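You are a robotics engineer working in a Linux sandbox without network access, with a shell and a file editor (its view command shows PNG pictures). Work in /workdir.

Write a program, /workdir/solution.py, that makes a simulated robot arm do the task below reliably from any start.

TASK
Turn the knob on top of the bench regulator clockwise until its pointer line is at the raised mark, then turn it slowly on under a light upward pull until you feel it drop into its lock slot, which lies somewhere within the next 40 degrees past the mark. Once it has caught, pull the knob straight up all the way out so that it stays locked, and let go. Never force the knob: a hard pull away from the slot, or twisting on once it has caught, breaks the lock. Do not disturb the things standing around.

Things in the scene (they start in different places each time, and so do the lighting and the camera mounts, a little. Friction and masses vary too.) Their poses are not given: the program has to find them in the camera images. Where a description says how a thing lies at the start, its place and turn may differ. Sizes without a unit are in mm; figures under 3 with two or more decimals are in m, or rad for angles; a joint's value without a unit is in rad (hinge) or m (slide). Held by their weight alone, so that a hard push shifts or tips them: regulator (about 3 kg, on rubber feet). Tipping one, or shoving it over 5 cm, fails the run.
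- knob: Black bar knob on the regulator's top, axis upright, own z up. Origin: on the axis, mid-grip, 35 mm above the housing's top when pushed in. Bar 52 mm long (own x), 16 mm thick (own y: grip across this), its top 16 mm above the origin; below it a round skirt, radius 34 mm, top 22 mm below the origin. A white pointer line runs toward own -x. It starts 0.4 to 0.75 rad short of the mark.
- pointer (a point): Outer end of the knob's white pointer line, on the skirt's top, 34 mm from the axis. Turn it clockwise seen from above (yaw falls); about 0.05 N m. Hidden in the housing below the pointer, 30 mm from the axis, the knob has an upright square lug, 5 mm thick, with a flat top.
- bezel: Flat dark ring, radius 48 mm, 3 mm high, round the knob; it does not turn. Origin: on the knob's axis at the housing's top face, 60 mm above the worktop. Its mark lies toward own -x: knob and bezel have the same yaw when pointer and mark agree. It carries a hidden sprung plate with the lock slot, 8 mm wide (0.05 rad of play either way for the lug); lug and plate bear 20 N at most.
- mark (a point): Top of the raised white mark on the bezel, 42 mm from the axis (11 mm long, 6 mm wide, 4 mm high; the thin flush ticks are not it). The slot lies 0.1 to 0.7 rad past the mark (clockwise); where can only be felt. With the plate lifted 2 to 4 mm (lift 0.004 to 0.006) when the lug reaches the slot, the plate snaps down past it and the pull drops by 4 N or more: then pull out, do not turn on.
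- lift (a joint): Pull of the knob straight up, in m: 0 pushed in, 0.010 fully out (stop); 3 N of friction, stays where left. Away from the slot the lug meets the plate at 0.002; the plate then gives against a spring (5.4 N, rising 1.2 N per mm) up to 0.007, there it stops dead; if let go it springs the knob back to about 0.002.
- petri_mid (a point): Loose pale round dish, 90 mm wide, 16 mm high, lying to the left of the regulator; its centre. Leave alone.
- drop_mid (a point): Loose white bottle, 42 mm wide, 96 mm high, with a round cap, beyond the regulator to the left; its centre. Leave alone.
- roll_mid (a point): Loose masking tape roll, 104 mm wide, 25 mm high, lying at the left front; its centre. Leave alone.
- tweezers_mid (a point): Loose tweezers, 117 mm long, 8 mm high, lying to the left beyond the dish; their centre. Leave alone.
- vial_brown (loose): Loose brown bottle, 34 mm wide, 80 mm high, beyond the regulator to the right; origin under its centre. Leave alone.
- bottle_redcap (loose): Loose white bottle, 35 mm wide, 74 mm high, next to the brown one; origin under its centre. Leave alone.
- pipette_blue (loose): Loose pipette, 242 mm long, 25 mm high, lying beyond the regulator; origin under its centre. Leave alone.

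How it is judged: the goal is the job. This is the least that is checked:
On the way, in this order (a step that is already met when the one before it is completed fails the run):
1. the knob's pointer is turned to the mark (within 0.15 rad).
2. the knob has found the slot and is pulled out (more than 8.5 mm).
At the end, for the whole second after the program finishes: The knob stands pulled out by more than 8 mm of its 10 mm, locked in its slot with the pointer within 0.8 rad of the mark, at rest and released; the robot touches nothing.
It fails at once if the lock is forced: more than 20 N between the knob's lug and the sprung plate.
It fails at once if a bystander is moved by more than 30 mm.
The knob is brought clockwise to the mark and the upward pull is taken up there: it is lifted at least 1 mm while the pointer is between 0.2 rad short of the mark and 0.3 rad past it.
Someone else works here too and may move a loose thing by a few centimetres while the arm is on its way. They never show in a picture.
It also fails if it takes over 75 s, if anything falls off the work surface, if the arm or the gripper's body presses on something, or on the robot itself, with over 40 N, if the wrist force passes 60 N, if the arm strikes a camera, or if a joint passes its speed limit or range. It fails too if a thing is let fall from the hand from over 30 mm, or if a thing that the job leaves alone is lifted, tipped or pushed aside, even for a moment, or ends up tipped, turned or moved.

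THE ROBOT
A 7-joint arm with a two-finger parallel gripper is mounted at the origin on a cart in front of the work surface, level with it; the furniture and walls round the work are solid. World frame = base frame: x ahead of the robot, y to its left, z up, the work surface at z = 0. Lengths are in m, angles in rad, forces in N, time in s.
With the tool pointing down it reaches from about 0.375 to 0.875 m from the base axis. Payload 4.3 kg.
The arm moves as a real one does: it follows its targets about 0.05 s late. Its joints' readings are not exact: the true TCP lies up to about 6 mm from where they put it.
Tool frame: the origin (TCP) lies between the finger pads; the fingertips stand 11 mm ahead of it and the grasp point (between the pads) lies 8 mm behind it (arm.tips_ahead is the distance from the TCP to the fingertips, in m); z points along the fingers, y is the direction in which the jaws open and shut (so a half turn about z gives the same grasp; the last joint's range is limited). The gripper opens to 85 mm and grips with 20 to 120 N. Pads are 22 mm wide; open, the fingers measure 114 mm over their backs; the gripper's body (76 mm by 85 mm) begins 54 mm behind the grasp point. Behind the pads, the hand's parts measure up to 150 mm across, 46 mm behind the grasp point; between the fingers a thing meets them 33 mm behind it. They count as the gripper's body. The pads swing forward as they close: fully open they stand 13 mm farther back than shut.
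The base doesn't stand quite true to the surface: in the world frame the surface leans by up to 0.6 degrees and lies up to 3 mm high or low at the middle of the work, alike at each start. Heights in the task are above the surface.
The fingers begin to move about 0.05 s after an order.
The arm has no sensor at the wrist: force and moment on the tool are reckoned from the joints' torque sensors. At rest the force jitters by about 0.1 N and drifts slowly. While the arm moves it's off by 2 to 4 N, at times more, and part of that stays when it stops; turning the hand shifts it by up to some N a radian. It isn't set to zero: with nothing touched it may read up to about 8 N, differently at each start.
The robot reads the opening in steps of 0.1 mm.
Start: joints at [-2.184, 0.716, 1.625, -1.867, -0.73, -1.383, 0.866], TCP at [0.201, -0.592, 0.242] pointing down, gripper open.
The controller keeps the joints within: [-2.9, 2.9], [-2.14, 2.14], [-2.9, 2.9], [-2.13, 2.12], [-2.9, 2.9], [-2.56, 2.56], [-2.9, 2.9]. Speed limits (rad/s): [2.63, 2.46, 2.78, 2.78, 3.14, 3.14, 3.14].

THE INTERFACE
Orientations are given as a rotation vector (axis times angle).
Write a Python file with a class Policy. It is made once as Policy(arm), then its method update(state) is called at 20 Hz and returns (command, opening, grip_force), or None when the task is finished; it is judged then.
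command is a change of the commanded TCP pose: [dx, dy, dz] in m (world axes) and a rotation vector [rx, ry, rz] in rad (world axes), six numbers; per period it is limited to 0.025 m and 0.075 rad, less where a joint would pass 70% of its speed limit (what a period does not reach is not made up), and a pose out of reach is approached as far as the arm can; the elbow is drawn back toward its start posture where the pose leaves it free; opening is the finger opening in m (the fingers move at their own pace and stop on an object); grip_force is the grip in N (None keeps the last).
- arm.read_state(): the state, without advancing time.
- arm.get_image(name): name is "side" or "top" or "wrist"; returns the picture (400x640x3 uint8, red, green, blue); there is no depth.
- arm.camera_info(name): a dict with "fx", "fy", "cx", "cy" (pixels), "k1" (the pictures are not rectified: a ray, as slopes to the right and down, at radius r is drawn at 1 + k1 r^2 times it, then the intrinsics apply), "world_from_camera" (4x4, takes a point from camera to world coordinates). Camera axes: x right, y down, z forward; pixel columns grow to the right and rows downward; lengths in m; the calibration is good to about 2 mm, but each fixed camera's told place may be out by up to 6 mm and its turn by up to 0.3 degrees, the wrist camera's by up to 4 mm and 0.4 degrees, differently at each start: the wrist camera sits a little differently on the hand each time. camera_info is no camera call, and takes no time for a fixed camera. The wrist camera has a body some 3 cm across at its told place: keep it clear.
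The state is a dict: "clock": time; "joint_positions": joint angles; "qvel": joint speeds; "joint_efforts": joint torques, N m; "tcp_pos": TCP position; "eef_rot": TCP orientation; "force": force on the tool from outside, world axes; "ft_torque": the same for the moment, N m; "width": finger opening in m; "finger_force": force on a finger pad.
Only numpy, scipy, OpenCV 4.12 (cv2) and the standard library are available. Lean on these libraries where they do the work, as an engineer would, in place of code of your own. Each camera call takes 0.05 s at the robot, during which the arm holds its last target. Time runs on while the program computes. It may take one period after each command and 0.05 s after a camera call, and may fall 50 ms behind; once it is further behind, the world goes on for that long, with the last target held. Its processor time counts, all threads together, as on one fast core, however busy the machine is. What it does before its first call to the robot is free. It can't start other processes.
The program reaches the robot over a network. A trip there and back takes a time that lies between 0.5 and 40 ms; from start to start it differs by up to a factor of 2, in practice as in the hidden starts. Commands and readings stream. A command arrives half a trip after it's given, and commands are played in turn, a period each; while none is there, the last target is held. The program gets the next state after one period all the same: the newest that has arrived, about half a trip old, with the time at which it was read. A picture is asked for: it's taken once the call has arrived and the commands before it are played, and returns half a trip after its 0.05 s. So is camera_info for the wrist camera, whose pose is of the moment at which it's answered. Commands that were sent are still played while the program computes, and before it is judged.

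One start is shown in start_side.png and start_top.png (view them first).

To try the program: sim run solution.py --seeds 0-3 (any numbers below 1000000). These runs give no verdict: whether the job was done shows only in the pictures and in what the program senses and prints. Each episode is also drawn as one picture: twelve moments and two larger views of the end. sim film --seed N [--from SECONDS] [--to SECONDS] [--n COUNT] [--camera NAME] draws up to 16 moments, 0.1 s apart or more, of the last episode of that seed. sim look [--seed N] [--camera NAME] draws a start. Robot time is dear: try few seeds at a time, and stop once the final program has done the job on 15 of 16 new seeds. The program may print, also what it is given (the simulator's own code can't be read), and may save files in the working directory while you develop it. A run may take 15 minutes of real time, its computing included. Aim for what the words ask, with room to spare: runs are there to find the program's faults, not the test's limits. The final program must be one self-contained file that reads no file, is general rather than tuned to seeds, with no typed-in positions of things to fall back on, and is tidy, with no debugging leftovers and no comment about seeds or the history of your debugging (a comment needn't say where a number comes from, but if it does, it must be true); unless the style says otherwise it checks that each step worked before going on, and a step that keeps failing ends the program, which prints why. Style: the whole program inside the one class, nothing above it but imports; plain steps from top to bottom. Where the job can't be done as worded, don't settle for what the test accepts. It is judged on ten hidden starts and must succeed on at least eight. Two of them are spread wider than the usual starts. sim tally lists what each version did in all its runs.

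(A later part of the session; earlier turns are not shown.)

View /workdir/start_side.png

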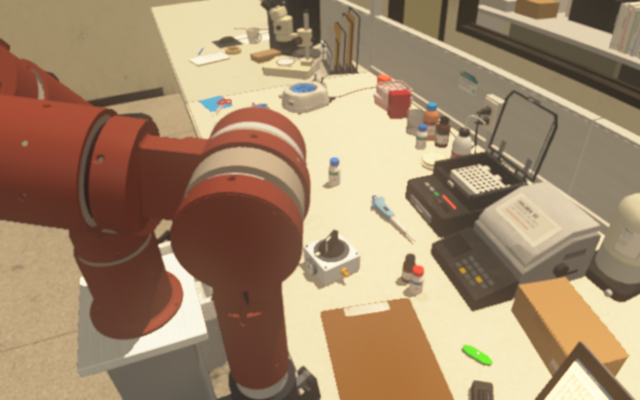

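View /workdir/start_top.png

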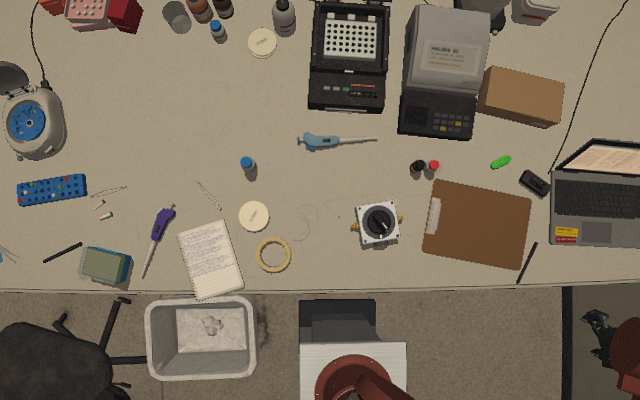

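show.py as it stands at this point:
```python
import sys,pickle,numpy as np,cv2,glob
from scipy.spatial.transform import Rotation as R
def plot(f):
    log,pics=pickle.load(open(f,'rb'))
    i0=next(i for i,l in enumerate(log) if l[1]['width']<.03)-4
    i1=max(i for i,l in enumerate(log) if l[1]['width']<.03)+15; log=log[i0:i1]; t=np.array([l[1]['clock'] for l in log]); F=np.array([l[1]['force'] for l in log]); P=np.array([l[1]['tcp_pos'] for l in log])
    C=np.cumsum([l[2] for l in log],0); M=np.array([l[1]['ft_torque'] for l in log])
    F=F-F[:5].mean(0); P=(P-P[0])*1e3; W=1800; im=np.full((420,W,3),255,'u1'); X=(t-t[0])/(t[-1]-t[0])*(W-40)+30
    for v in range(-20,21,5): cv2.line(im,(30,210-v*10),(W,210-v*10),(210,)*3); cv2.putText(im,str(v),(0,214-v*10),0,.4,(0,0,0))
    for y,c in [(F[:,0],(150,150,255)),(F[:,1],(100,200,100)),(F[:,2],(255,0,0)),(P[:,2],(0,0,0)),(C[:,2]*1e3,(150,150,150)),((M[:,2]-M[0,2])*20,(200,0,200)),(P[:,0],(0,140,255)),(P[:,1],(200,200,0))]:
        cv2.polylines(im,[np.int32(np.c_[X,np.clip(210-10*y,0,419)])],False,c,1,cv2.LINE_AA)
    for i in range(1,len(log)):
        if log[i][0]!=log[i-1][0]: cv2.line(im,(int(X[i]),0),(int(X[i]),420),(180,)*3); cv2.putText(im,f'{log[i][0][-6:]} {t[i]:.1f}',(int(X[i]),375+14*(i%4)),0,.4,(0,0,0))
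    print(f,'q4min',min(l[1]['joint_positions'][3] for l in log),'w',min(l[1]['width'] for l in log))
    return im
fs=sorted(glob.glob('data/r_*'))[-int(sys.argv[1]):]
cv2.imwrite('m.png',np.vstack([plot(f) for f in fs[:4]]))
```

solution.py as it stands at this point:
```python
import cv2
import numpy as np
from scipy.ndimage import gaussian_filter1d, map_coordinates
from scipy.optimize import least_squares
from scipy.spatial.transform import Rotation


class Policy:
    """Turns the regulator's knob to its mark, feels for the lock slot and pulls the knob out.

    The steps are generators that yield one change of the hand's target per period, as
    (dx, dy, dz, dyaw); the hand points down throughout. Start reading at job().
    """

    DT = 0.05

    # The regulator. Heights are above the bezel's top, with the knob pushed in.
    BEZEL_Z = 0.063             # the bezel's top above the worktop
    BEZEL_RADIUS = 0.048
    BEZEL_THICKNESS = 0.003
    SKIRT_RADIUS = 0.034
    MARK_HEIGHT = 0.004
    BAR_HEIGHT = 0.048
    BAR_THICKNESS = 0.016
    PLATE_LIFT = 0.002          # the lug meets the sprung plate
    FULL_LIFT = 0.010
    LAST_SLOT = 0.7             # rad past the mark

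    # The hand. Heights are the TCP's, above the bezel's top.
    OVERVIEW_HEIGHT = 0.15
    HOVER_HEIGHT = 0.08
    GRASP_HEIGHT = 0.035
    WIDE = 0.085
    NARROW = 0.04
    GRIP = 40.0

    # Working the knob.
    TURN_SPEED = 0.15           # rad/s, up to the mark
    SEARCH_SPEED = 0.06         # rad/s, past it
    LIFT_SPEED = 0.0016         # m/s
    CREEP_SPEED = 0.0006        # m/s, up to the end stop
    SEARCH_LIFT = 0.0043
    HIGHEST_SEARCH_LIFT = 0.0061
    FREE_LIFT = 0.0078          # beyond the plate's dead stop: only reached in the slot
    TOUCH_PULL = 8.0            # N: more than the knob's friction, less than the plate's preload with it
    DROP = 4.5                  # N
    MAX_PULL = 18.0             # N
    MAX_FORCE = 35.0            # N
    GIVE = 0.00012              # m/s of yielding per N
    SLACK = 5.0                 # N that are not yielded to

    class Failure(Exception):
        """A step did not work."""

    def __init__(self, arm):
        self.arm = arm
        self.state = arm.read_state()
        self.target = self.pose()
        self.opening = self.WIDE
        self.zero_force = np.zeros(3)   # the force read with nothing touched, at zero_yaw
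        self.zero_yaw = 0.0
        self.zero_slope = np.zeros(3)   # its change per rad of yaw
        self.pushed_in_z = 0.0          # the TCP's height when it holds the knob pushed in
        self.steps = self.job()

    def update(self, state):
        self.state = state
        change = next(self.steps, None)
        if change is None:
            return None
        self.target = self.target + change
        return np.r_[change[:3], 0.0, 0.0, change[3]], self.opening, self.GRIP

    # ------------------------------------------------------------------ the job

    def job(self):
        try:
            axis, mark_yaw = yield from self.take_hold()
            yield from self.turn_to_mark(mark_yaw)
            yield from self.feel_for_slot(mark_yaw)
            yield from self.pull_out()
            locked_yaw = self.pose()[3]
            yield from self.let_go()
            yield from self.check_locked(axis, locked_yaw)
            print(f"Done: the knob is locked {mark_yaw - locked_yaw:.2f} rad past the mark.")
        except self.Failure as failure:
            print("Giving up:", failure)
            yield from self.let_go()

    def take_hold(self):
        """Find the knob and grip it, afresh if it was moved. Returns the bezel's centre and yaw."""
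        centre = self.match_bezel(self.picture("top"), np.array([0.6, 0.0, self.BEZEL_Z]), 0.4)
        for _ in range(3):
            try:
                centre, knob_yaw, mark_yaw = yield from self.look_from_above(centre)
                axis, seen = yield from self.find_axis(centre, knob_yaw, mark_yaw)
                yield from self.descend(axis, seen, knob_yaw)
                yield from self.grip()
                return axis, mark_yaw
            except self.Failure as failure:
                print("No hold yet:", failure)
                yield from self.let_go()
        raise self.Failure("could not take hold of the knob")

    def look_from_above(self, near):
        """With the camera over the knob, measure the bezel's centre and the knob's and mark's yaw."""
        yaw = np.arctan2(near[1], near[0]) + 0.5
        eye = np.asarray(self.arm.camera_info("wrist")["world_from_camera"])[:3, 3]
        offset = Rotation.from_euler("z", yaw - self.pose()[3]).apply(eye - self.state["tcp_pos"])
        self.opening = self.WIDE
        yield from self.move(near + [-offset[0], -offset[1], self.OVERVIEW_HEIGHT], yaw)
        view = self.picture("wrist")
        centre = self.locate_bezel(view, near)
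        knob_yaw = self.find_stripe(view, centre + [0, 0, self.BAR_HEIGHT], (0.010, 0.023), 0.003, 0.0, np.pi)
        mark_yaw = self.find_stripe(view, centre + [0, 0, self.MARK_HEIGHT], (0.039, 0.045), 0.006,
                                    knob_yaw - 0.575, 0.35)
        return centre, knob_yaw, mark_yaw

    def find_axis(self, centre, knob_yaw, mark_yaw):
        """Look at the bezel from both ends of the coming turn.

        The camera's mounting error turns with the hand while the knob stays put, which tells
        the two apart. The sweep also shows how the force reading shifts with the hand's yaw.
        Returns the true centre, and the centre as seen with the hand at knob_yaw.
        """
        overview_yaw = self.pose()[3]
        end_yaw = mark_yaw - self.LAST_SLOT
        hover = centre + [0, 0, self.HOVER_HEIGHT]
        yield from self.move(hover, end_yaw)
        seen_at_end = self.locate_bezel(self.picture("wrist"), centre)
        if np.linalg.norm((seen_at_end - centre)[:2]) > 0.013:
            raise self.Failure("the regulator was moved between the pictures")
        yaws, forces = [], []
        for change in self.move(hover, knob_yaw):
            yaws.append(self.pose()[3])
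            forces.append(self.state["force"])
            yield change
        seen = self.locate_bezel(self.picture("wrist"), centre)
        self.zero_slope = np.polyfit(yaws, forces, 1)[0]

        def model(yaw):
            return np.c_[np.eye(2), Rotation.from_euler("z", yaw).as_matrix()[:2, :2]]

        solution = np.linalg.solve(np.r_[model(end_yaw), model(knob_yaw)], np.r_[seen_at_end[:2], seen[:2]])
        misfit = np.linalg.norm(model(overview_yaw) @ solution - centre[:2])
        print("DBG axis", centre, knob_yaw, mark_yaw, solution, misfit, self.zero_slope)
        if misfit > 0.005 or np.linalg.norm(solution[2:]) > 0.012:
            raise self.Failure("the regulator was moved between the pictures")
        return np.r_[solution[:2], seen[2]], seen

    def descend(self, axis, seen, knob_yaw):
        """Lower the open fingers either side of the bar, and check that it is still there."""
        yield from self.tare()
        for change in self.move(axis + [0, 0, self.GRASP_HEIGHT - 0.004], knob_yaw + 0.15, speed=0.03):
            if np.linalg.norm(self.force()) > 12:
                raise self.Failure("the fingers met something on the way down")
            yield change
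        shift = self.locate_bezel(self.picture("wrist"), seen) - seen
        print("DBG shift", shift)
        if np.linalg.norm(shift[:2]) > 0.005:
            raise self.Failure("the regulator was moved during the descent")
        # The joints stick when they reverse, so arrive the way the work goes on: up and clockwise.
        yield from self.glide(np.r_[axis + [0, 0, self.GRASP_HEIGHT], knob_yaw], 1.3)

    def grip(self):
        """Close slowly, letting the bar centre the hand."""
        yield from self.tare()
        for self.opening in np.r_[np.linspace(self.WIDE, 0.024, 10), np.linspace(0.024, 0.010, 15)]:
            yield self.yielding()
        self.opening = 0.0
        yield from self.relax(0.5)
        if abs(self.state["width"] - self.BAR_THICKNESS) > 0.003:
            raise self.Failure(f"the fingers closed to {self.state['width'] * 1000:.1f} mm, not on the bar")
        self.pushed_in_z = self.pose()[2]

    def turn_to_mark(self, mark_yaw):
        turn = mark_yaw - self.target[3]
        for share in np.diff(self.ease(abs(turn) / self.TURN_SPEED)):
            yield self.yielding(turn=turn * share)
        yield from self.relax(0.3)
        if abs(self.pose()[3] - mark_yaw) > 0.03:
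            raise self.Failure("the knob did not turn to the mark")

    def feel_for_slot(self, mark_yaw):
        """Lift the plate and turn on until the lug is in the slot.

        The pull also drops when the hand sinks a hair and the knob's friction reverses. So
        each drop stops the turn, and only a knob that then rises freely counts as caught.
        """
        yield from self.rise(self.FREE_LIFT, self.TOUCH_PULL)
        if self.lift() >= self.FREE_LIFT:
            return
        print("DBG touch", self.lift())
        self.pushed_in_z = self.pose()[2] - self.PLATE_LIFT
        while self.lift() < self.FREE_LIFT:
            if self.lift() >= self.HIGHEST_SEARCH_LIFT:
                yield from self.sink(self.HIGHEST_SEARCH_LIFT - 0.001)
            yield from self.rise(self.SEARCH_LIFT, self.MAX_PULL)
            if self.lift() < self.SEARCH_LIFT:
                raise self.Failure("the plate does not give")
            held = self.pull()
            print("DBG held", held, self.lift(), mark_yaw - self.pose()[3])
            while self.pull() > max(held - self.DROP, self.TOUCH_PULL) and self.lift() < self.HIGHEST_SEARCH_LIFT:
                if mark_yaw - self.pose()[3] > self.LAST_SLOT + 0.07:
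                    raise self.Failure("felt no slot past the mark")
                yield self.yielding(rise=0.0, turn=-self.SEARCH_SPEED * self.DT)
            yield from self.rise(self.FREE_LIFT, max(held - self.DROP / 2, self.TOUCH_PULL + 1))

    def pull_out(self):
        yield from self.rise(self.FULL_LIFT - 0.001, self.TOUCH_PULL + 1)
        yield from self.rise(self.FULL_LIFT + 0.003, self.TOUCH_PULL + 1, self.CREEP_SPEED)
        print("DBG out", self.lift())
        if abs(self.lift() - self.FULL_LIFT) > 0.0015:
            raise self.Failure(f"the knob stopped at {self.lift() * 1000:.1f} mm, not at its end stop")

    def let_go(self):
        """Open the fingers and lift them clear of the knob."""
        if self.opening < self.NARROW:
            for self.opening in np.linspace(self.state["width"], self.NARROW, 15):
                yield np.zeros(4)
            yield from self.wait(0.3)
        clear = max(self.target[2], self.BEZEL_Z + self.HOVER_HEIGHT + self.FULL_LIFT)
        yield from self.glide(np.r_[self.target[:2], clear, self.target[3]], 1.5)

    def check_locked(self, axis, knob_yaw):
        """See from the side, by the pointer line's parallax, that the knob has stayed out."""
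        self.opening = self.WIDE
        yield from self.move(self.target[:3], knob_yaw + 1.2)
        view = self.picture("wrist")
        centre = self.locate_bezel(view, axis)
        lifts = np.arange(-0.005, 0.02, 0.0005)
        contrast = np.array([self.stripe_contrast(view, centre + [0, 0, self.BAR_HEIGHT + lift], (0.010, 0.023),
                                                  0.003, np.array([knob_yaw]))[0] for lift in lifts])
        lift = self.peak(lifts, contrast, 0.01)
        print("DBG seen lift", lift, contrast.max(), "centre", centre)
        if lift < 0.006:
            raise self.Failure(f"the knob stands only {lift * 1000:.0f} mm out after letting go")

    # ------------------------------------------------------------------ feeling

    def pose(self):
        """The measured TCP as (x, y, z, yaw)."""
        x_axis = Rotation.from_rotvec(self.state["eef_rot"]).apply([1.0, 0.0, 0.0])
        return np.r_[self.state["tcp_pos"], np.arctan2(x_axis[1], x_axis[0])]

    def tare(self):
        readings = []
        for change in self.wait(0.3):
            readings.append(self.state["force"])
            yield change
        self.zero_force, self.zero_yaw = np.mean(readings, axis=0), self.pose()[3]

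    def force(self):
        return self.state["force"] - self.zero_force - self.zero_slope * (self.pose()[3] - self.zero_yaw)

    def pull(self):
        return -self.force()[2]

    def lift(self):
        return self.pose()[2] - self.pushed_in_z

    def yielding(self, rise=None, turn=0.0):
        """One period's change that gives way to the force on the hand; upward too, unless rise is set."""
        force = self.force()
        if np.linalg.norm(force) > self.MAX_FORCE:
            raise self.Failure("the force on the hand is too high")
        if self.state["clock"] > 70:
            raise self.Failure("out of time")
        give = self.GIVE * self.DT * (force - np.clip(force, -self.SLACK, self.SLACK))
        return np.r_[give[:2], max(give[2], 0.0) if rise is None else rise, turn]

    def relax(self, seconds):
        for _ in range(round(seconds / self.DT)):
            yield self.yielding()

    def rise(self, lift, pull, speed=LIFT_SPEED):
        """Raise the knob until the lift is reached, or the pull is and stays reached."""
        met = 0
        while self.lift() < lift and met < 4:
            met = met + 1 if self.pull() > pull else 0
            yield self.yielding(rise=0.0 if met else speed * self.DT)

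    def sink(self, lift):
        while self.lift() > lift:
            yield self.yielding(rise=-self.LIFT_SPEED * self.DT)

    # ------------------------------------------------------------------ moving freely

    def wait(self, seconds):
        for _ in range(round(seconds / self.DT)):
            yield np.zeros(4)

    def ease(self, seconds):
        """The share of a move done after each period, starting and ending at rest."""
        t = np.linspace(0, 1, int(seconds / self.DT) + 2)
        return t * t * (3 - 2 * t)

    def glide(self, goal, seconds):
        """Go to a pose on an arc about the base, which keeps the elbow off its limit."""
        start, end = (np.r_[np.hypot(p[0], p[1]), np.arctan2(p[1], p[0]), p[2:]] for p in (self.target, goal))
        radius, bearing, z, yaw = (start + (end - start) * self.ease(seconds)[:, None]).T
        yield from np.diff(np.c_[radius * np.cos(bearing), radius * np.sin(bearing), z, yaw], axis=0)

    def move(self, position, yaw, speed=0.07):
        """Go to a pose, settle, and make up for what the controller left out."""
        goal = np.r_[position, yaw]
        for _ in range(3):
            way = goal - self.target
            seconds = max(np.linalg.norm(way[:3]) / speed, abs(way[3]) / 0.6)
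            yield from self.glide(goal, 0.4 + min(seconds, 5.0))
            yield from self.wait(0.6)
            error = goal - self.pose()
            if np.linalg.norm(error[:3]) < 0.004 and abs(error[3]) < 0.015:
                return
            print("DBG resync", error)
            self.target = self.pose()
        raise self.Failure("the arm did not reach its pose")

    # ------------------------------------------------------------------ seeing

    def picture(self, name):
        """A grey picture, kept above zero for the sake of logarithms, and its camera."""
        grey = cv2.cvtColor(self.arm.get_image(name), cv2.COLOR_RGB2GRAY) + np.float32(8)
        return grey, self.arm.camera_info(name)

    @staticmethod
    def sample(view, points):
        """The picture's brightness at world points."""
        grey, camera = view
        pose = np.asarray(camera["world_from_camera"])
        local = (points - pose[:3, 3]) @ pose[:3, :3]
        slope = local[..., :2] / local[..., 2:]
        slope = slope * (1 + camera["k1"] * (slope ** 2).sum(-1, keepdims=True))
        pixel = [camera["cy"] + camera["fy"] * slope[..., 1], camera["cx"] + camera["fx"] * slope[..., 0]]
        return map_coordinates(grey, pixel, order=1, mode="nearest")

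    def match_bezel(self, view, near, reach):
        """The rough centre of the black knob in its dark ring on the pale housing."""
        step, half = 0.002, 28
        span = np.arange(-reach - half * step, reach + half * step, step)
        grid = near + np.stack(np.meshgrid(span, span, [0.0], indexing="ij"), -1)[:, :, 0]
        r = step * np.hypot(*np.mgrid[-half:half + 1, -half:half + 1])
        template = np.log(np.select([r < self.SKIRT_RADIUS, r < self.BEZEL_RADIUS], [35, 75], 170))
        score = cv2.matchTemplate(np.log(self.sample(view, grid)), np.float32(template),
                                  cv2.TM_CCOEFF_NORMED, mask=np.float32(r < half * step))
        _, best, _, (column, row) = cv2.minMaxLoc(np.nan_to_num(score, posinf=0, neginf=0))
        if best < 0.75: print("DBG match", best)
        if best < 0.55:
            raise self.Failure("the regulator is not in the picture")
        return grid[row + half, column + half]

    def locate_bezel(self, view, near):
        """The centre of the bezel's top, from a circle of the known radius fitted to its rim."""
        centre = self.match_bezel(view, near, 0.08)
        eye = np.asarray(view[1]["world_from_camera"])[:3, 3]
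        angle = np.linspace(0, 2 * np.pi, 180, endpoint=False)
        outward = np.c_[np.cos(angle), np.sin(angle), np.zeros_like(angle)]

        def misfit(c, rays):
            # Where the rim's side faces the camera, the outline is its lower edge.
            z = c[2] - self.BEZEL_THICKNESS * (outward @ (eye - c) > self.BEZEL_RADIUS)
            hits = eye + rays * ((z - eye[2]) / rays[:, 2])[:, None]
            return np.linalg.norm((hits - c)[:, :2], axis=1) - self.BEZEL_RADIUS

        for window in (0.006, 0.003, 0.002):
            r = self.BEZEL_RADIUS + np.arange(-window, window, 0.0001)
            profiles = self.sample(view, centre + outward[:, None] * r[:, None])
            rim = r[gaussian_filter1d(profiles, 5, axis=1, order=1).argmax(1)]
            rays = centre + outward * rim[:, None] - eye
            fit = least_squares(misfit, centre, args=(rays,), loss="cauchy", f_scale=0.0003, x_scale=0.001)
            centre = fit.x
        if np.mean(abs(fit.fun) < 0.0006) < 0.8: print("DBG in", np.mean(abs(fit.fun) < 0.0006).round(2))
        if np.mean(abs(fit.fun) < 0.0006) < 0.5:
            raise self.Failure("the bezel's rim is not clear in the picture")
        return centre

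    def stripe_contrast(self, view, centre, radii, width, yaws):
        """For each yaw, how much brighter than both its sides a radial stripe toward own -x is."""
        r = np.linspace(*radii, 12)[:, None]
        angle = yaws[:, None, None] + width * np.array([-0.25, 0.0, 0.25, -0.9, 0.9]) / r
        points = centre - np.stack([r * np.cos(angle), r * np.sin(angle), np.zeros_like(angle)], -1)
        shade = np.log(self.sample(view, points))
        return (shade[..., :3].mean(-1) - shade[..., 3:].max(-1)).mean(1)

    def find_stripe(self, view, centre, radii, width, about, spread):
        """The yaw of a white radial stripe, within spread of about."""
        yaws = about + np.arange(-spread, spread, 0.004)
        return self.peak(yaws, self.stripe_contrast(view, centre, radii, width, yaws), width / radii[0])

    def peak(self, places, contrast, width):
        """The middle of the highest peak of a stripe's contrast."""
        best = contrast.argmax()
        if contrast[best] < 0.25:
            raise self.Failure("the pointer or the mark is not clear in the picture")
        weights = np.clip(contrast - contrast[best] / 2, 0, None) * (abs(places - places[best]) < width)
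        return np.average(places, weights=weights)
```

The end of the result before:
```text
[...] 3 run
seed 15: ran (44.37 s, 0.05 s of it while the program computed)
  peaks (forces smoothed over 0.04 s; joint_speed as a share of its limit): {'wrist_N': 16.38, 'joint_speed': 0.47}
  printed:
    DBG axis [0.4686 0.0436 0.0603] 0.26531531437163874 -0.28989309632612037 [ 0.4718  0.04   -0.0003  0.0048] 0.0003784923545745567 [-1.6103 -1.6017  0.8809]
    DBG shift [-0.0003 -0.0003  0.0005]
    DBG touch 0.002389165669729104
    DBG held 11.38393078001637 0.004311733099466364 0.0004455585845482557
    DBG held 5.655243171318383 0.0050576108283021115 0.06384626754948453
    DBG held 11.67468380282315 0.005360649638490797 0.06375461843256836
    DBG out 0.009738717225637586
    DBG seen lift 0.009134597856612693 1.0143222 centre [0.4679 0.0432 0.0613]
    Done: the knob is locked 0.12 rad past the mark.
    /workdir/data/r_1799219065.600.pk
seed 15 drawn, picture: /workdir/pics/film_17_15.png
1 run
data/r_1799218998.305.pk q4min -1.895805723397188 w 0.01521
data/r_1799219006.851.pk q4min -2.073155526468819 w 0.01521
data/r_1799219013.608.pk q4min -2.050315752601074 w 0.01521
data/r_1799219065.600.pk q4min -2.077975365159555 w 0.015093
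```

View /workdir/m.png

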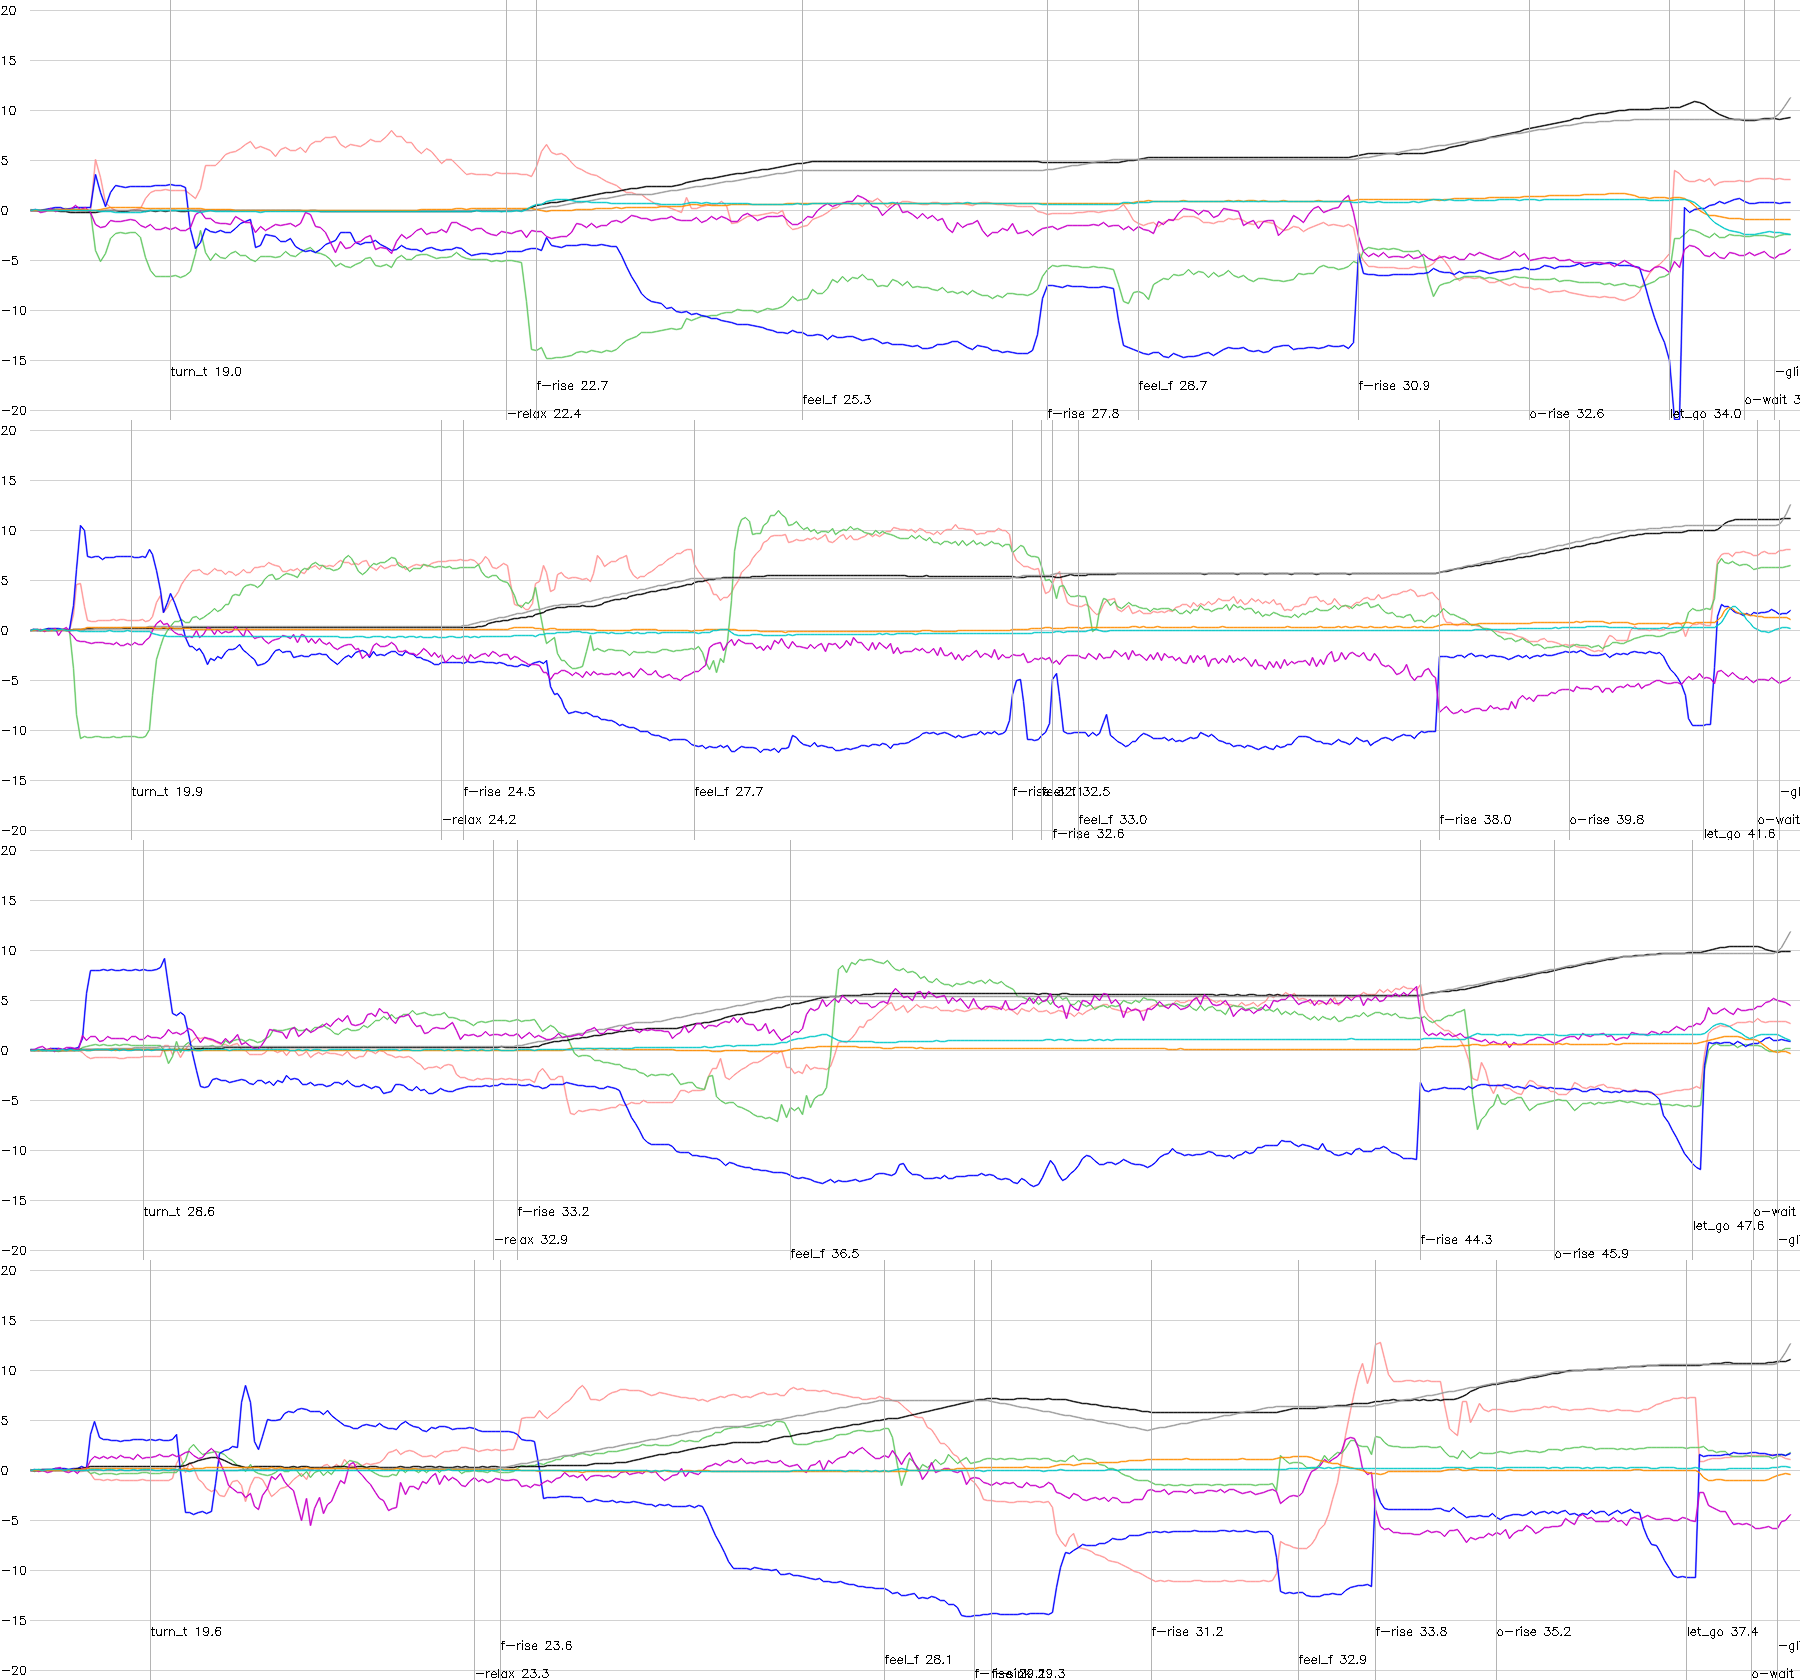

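```bash
cd /workdir; python3 - <<'E'
s=open('solution.py').read()
def rep(a,b):
    global s
    assert s.count(a)==1,a
    s=s.replace(a,b)
a=s.index("        yield from self.rise(self.FREE_LIFT, self.TOUCH_PULL)\n"); b=s.index("    def check_locked")
s=s[:a]+'''        yield from self.rise(self.FREE_LIFT, self.TOUCH_PULL)
        if self.lift() >= self.FREE_LIFT:
            return
        print("DBG touch", self.lift())
        if abs(self.lift() - self.PLATE_LIFT) < 0.0015:
            self.pushed_in_z = self.pose()[2] - self.PLATE_LIFT
        while self.lift() < self.FREE_LIFT:
            if self.lift() >= self.HIGHEST_SEARCH_LIFT:
                yield from self.sink(self.HIGHEST_SEARCH_LIFT - 0.0008)
            yield from self.rise(self.LOWEST_SEARCH_LIFT, self.MAX_PULL)
            if self.lift() < self.LOWEST_SEARCH_LIFT:
                raise self.Failure("the plate does not give")
            held = self.pull()
            print("DBG held", held, self.lift(), mark_yaw - self.pose()[3])
            while self.pull() > max(held - self.DROP, self.TOUCH_PULL) and self.lift() < self.HIGHEST_SEARCH_LIFT:
                if mark_yaw - self.pose()[3] > self.LAST_SLOT + 0.07:
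                    raise self.Failure("felt no slot past the mark")
                yield self.yielding(rise=self.hold_lift(), turn=-self.SEARCH_SPEED * self.DT)
            on_plate = max(held - self.DROP / 2, self.TOUCH_PULL + 1)
            yield from self.rise(self.HIGHEST_SEARCH_LIFT, on_plate)
            yield from self.rise(self.FREE_LIFT, on_plate, self.CREEP_SPEED)

    def pull_out(self):
        """Raise the caught knob until its end stop is felt."""
        yield from self.rise(self.FULL_LIFT - 0.0015, self.MAX_PULL)
        sliding = np.clip(self.pull(), 3.0, 9.0)
        yield from self.rise(self.FULL_LIFT + 0.002, sliding + 3.5, self.CREEP_SPEED)
        print("DBG out", self.lift(), sliding)
        if abs(self.lift() - self.FULL_LIFT) > 0.0015:
            raise self.Failure(f"the knob stopped at {self.lift() * 1000:.1f} mm, not at its end stop")

    def let_go(self):
        """Open the fingers and lift them clear of the knob."""
        if self.opening < self.NARROW:
            self.opening = self.NARROW
            yield from self.wait(0.6)
        clear = max(self.target[2], self.BEZEL_Z + self.HOVER_HEIGHT + self.FULL_LIFT)
        yield from self.glide(np.r_[self.target[:2], clear, self.target[3]], 1.5)

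'''+s[b:]
rep("    SEARCH_LIFT = 0.0043\n","    LOWEST_SEARCH_LIFT = 0.0043\n    SEARCH_LIFT = 0.0049\n")
rep("HIGHEST_SEARCH_LIFT = 0.0061","HIGHEST_SEARCH_LIFT = 0.006")
rep("met < 4","met < 2")
rep("self.force()) > 12","self.force()) > 15")
rep('''    def sink(self, lift):
''','''    def hold_lift(self):
        """One period's rise that keeps the lift where the plate can snap down."""
        if self.lift() < self.LOWEST_SEARCH_LIFT:
            return self.CREEP_SPEED * self.DT
        if self.lift() > self.SEARCH_LIFT:
            # Take back any lead of the target, or sticking joints would catch up with it later.
            return -np.clip(self.target[2] - self.pose()[2], 0.0, 0.0003)
        return 0.0

    def sink(self, lift):
''')
open('solution.py','w').write(s)
E
cat solution.py wrap.txt > dev.py; sim run dev.py --seeds 100-103 | grep -v drawn; python3 show.py 4
for s in $(seq 200 259); do sim look --seed $s --camera top; done > looks.txt
cat > t5.py <<'E'
import cv2,numpy as np,pickle,glob
from solution import Policy
cam=pickle.load(open(sorted(glob.glob('data/r_*'))[0],'rb'))[1][0][2]
p=Policy.__new__(Policy); ims=[]
for n,l in enumerate(open('looks.txt')):
    im=cv2.imread(l.split()[-1]); g=cv2.cvtColor(im,cv2.COLOR_BGR2GRAY)+np.float32(8)
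    c=p.match_bezel((g,cam),np.array([.6,0,.063]),.4); print(200+n,c[:2].round(2),end='; ')
    s=np.arange(.12,-.12,-.0015); G=c+np.stack(np.meshgrid(s,s,[0.],indexing='ij'),-1)[:,:,0]
    t=np.uint8(np.clip(p.sample((g,cam),G),0,255)); cv2.putText(t,str(200+n),(2,14),0,.5,255); ims.append(t)
cv2.imwrite('m2.png',np.vstack([np.hstack(ims[i:i+10]) for i in range(0,60,10)]))
E
python3 t5.py
```

View /workdir/m.png

View /workdir/m2.png

```text
seed 100: ran (46.93 s, 0.07 s of it while the program computed)
  peaks (forces smoothed over 0.04 s; joint_speed as a share of its limit): {'wrist_N': 14.72, 'joint_speed': 0.5}
  printed:
    DBG axis [0.4564 0.0749 0.0582] 0.22977967989058143 -0.3793179043306062 [ 0.459   0.0758 -0.0028  0.0016] 0.0007566433167125459 [ 1.4567  2.1658 -0.3465]
    DBG shift [-0.0001 -0.0004  0.0005]
    DBG touch 0.0023752802186879224
    DBG held 11.984805963750102 0.004307942030951695 0.001041130184378014
    DBG held 7.2359416833127 0.005194033906935014 0.05136050502186096
    DBG held 9.22011386409547 0.005146541199650231 0.05134390096445973
    DBG held 11.626035586211698 0.005555523112425506 0.3093445028012336
    DBG out 0.00981641198737393 5.464736522663719
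    DBG seen lift 0.010103784790028322 1.2957085 centre [0.4558 0.076  0.0587]
    Done: the knob is locked 0.38 rad past the mark.
    /workdir/data/r_1799219201.056.pk
seed 101: ran (62.45 s, 0.07 s of it while the program computed)
  peaks (forces smoothed over 0.04 s; joint_speed as a share of its limit): {'wrist_N': 19.0, 'joint_speed': 0.22}
  printed:
    DBG axis [ 0.6405 -0.0508  0.062 ] 0.5834484144886773 0.10503947303890038 [ 0.6426 -0.0506 -0.0024  0.0009] 0.00047504212227318567 [-0.1304 -4.0721 -0.6049]
    DBG shift [ 0.0002 -0.0005  0.0005]
    DBG touch 0.0023948176812814137
    DBG held 12.77239694296289 0.0043486354216939055 0.0004117159994930508
    DBG held 13.521050505622128 0.004670779281028728 0.09747732506820322
    DBG held 15.76243481959639 0.00592856235234579 0.2354426961291389
    DBG held 16.22207736372355 0.005996605414962497 0.26459590103853997
    DBG held 15.62154966118762 0.005983890293133842 0.2795043220795222
    DBG held 15.326765681264968 0.005989548389874005 0.29158126417544805
    DBG held 15.463334138337588 0.005981250010806877 0.32709931356156674
    DBG held 8.024903185911654 0.005191530944210251 0.356546816787308
    DBG held 13.918769529067355 0.005583877651899785 0.3633375793902217
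    DBG held 10.074875289460406 0.005514295149234377 0.3661109358422284
    DBG held 13.97489477624711 0.005824079845407185 0.3686688116535017
    DBG held 8.15175417356017 0.005138089159965553 0.4461021643093465
    DBG held 14.335585681002046 0.005302640511536991 0.45173133419281786
    DBG held 13.901103278856791 0.005430347164220334 0.5189575955448034
    DBG held 7.59683885833352 0.0051369808722497995 0.5726325931835137
    DBG held 12.425486094235518 0.004993486122781929 0.5726989965843616
    DBG out 0.00974503740066443 4.657460201729356
    DBG seen lift 0.011250345442139554 1.4300036 centre [ 0.6411 -0.0516  0.062 ]
    Done: the knob is locked 0.60 rad past the mark.
    /workdir/data/r_1799219216.383.pk
seed 102: ran (55.26 s, 0.06 s of it while the program computed)
  peaks (forces smoothed over 0.04 s; joint_speed as a share of its limit): {'wrist_N': 15.88, 'joint_speed': 0.45}; upsets: ['regulator was moved 26 mm at 4.2 s']
  printed:
    DBG axis [0.455  0.053  0.0542] 0.3687752632464438 -0.1622025946913203 [0.4546 0.0506 0.0008 0.0019] 0.0008264875536433857 [ 0.097  -0.9627 -0.5493]
    DBG match 0.745263934135437
    DBG shift [0.0001 0.0001 0.0006]
    DBG touch 0.0024023759421549495
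    DBG held 12.602793767788524 0.004317821320175039 0.00045868477260091467
    DBG held 7.383634858796393 0.005146576981960041 0.05151645636567978
    DBG held 12.223688395306281 0.00440388377648053 0.054428169180858244
    DBG held 7.638380946988204 0.0051676230171167625 0.09946220780934606
    DBG held 13.747299992650404 0.005068075543513351 0.09943750175998722
    DBG held 7.965108432248799 0.005171051541717736 0.15504511197006032
    DBG held 12.359614791316027 0.004403377749473025 0.15608946454162886
    DBG held 10.838599779986248 0.004911979186540821 0.18015094864747788
    DBG held 13.627501964658071 0.005685726331167651 0.21939655713951384
    DBG held 6.978859446660979 0.005159347058602645 0.23687779273990234
    DBG held 12.779183026125526 0.005107024634047663 0.236866094631563
    DBG held 13.181891770235442 0.005486353402638061 0.2616359230781132
    DBG held 6.089929428294233 0.005198825993672468 0.2849024580182942
    DBG held 12.128562538932304 0.005162915254308967 0.2849083359028331
    DBG out 0.009830769525450228 5.261481586526168
    DBG seen lift 0.010074856204989296 1.7585851 centre [0.4545 0.0526 0.0546]
    Done: the knob is locked 0.31 rad past the mark.
    /workdir/data/r_1799219205.493.pk
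seed 103: ran (41.34 s, 0.07 s of it while the program computed)
  peaks (forces smoothed over 0.04 s; joint_speed as a share of its limit): {'wrist_N': 14.95, 'joint_speed': 0.38}; upsets: ['regulator was moved 18 mm at 3.9 s']
  printed:
    DBG axis [ 0.5201 -0.0939  0.058 ] 0.835807610675283 0.14439963152631252 [ 0.522  -0.0916 -0.0023 -0.0008] 0.0007156970649521193 [-1.8636  0.7688  0.2214]
    DBG shift [ 0.0003 -0.      0.0003]
    DBG touch 0.002186347834082586
    DBG held 14.50146658890092 0.004342311397101464 0.002019915246328552
    DBG out 0.009717604573678207 6.331242195901455
    DBG seen lift 0.010631097795343906 1.2019182 centre [ 0.5227 -0.0928  0.0589]
    Done: the knob is locked 0.09 rad past the mark.
    /workdir/data/r_1799219194.907.pk
4 run
data/r_1799219194.907.pk q4min -2.0888235642658115 w 0.01521
data/r_1799219201.056.pk q4min -2.0797216991224223 w 0.01521
data/r_1799219205.493.pk q4min -2.098240087886773 w 0.015327
data/r_1799219216.383.pk q4min -1.9335014800675212 w 0.01521
200 [0.48 0.11]; 201 [ 0.52 -0.07]; 202 [0.45 0.14]; 203 [0.63 0.01]; 204 [0.49 0.14]; 205 [0.61 0.07]; 206 [0.56 0.03]; 207 [0.53 0.07]; 208 [0.59 0.09]; 209 [0.5  0.14]; 210 [ 0.62 -0.03]; 211 [ 0.58 -0.07]; 212 [ 0.45 -0.04]; 213 [0.49 0.08]; 214 [0.54 0.08]; 215 [0.49 0.07]; 216 [ 0.58 -0.  ]; 217 [0.6  0.16]; 218 [0.51 0.09]; 219 [ 0.56 -0.07]; 220 [ 0.57 -0.01]; 221 [0.51 0.08]; 222 [0.57 0.04]; 223 [0.56 0.01]; 224 [0.52 0.02]; 225 [0.58 0.1 ]; 226 [0.57 0.15]; 227 [ 0.45 -0.06]; 228 [ 0.49 -0.01]; 229 [0.61 0.13]; 230 [0.49 0.15]; 231 [0.47 0.08]; 232 [ 0.59 -0.01]; 233 [0.54 0.05]; 234 [ 0.44 -0.07]; 235 [ 0.49 -0.01]; 236 [ 0.61 -0.01]; 237 [ 0.47 -0.01]; 238 [ 0.57 -0.01]; 239 [0.46 0.04]; 240 [ 0.53 -0.  ]; 241 [ 0.52 -0.04]; 242 [0.51 0.01]; 243 [ 0.58 -0.  ]; 244 [0.52 0.06]; 245 [0.54 0.11]; 246 [ 0.54 -0.13]; 247 [0.47 0.08]; 248 [0.45 0.06]; 249 [0.6  0.13]; 250 [0.58 0.02]; 251 [ 0.51 -0.01]; 252 [ 0.54 -0.06]; 253 [0.58 0.1 ]; 254 [ 0.42 -0.05]; 255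 [ 0.64 -0.08]; 256 [0.52 0.14]; 257 [0.52 0.17]; 258 [0.59 0.15]; 259 [0.52 0.02];
```

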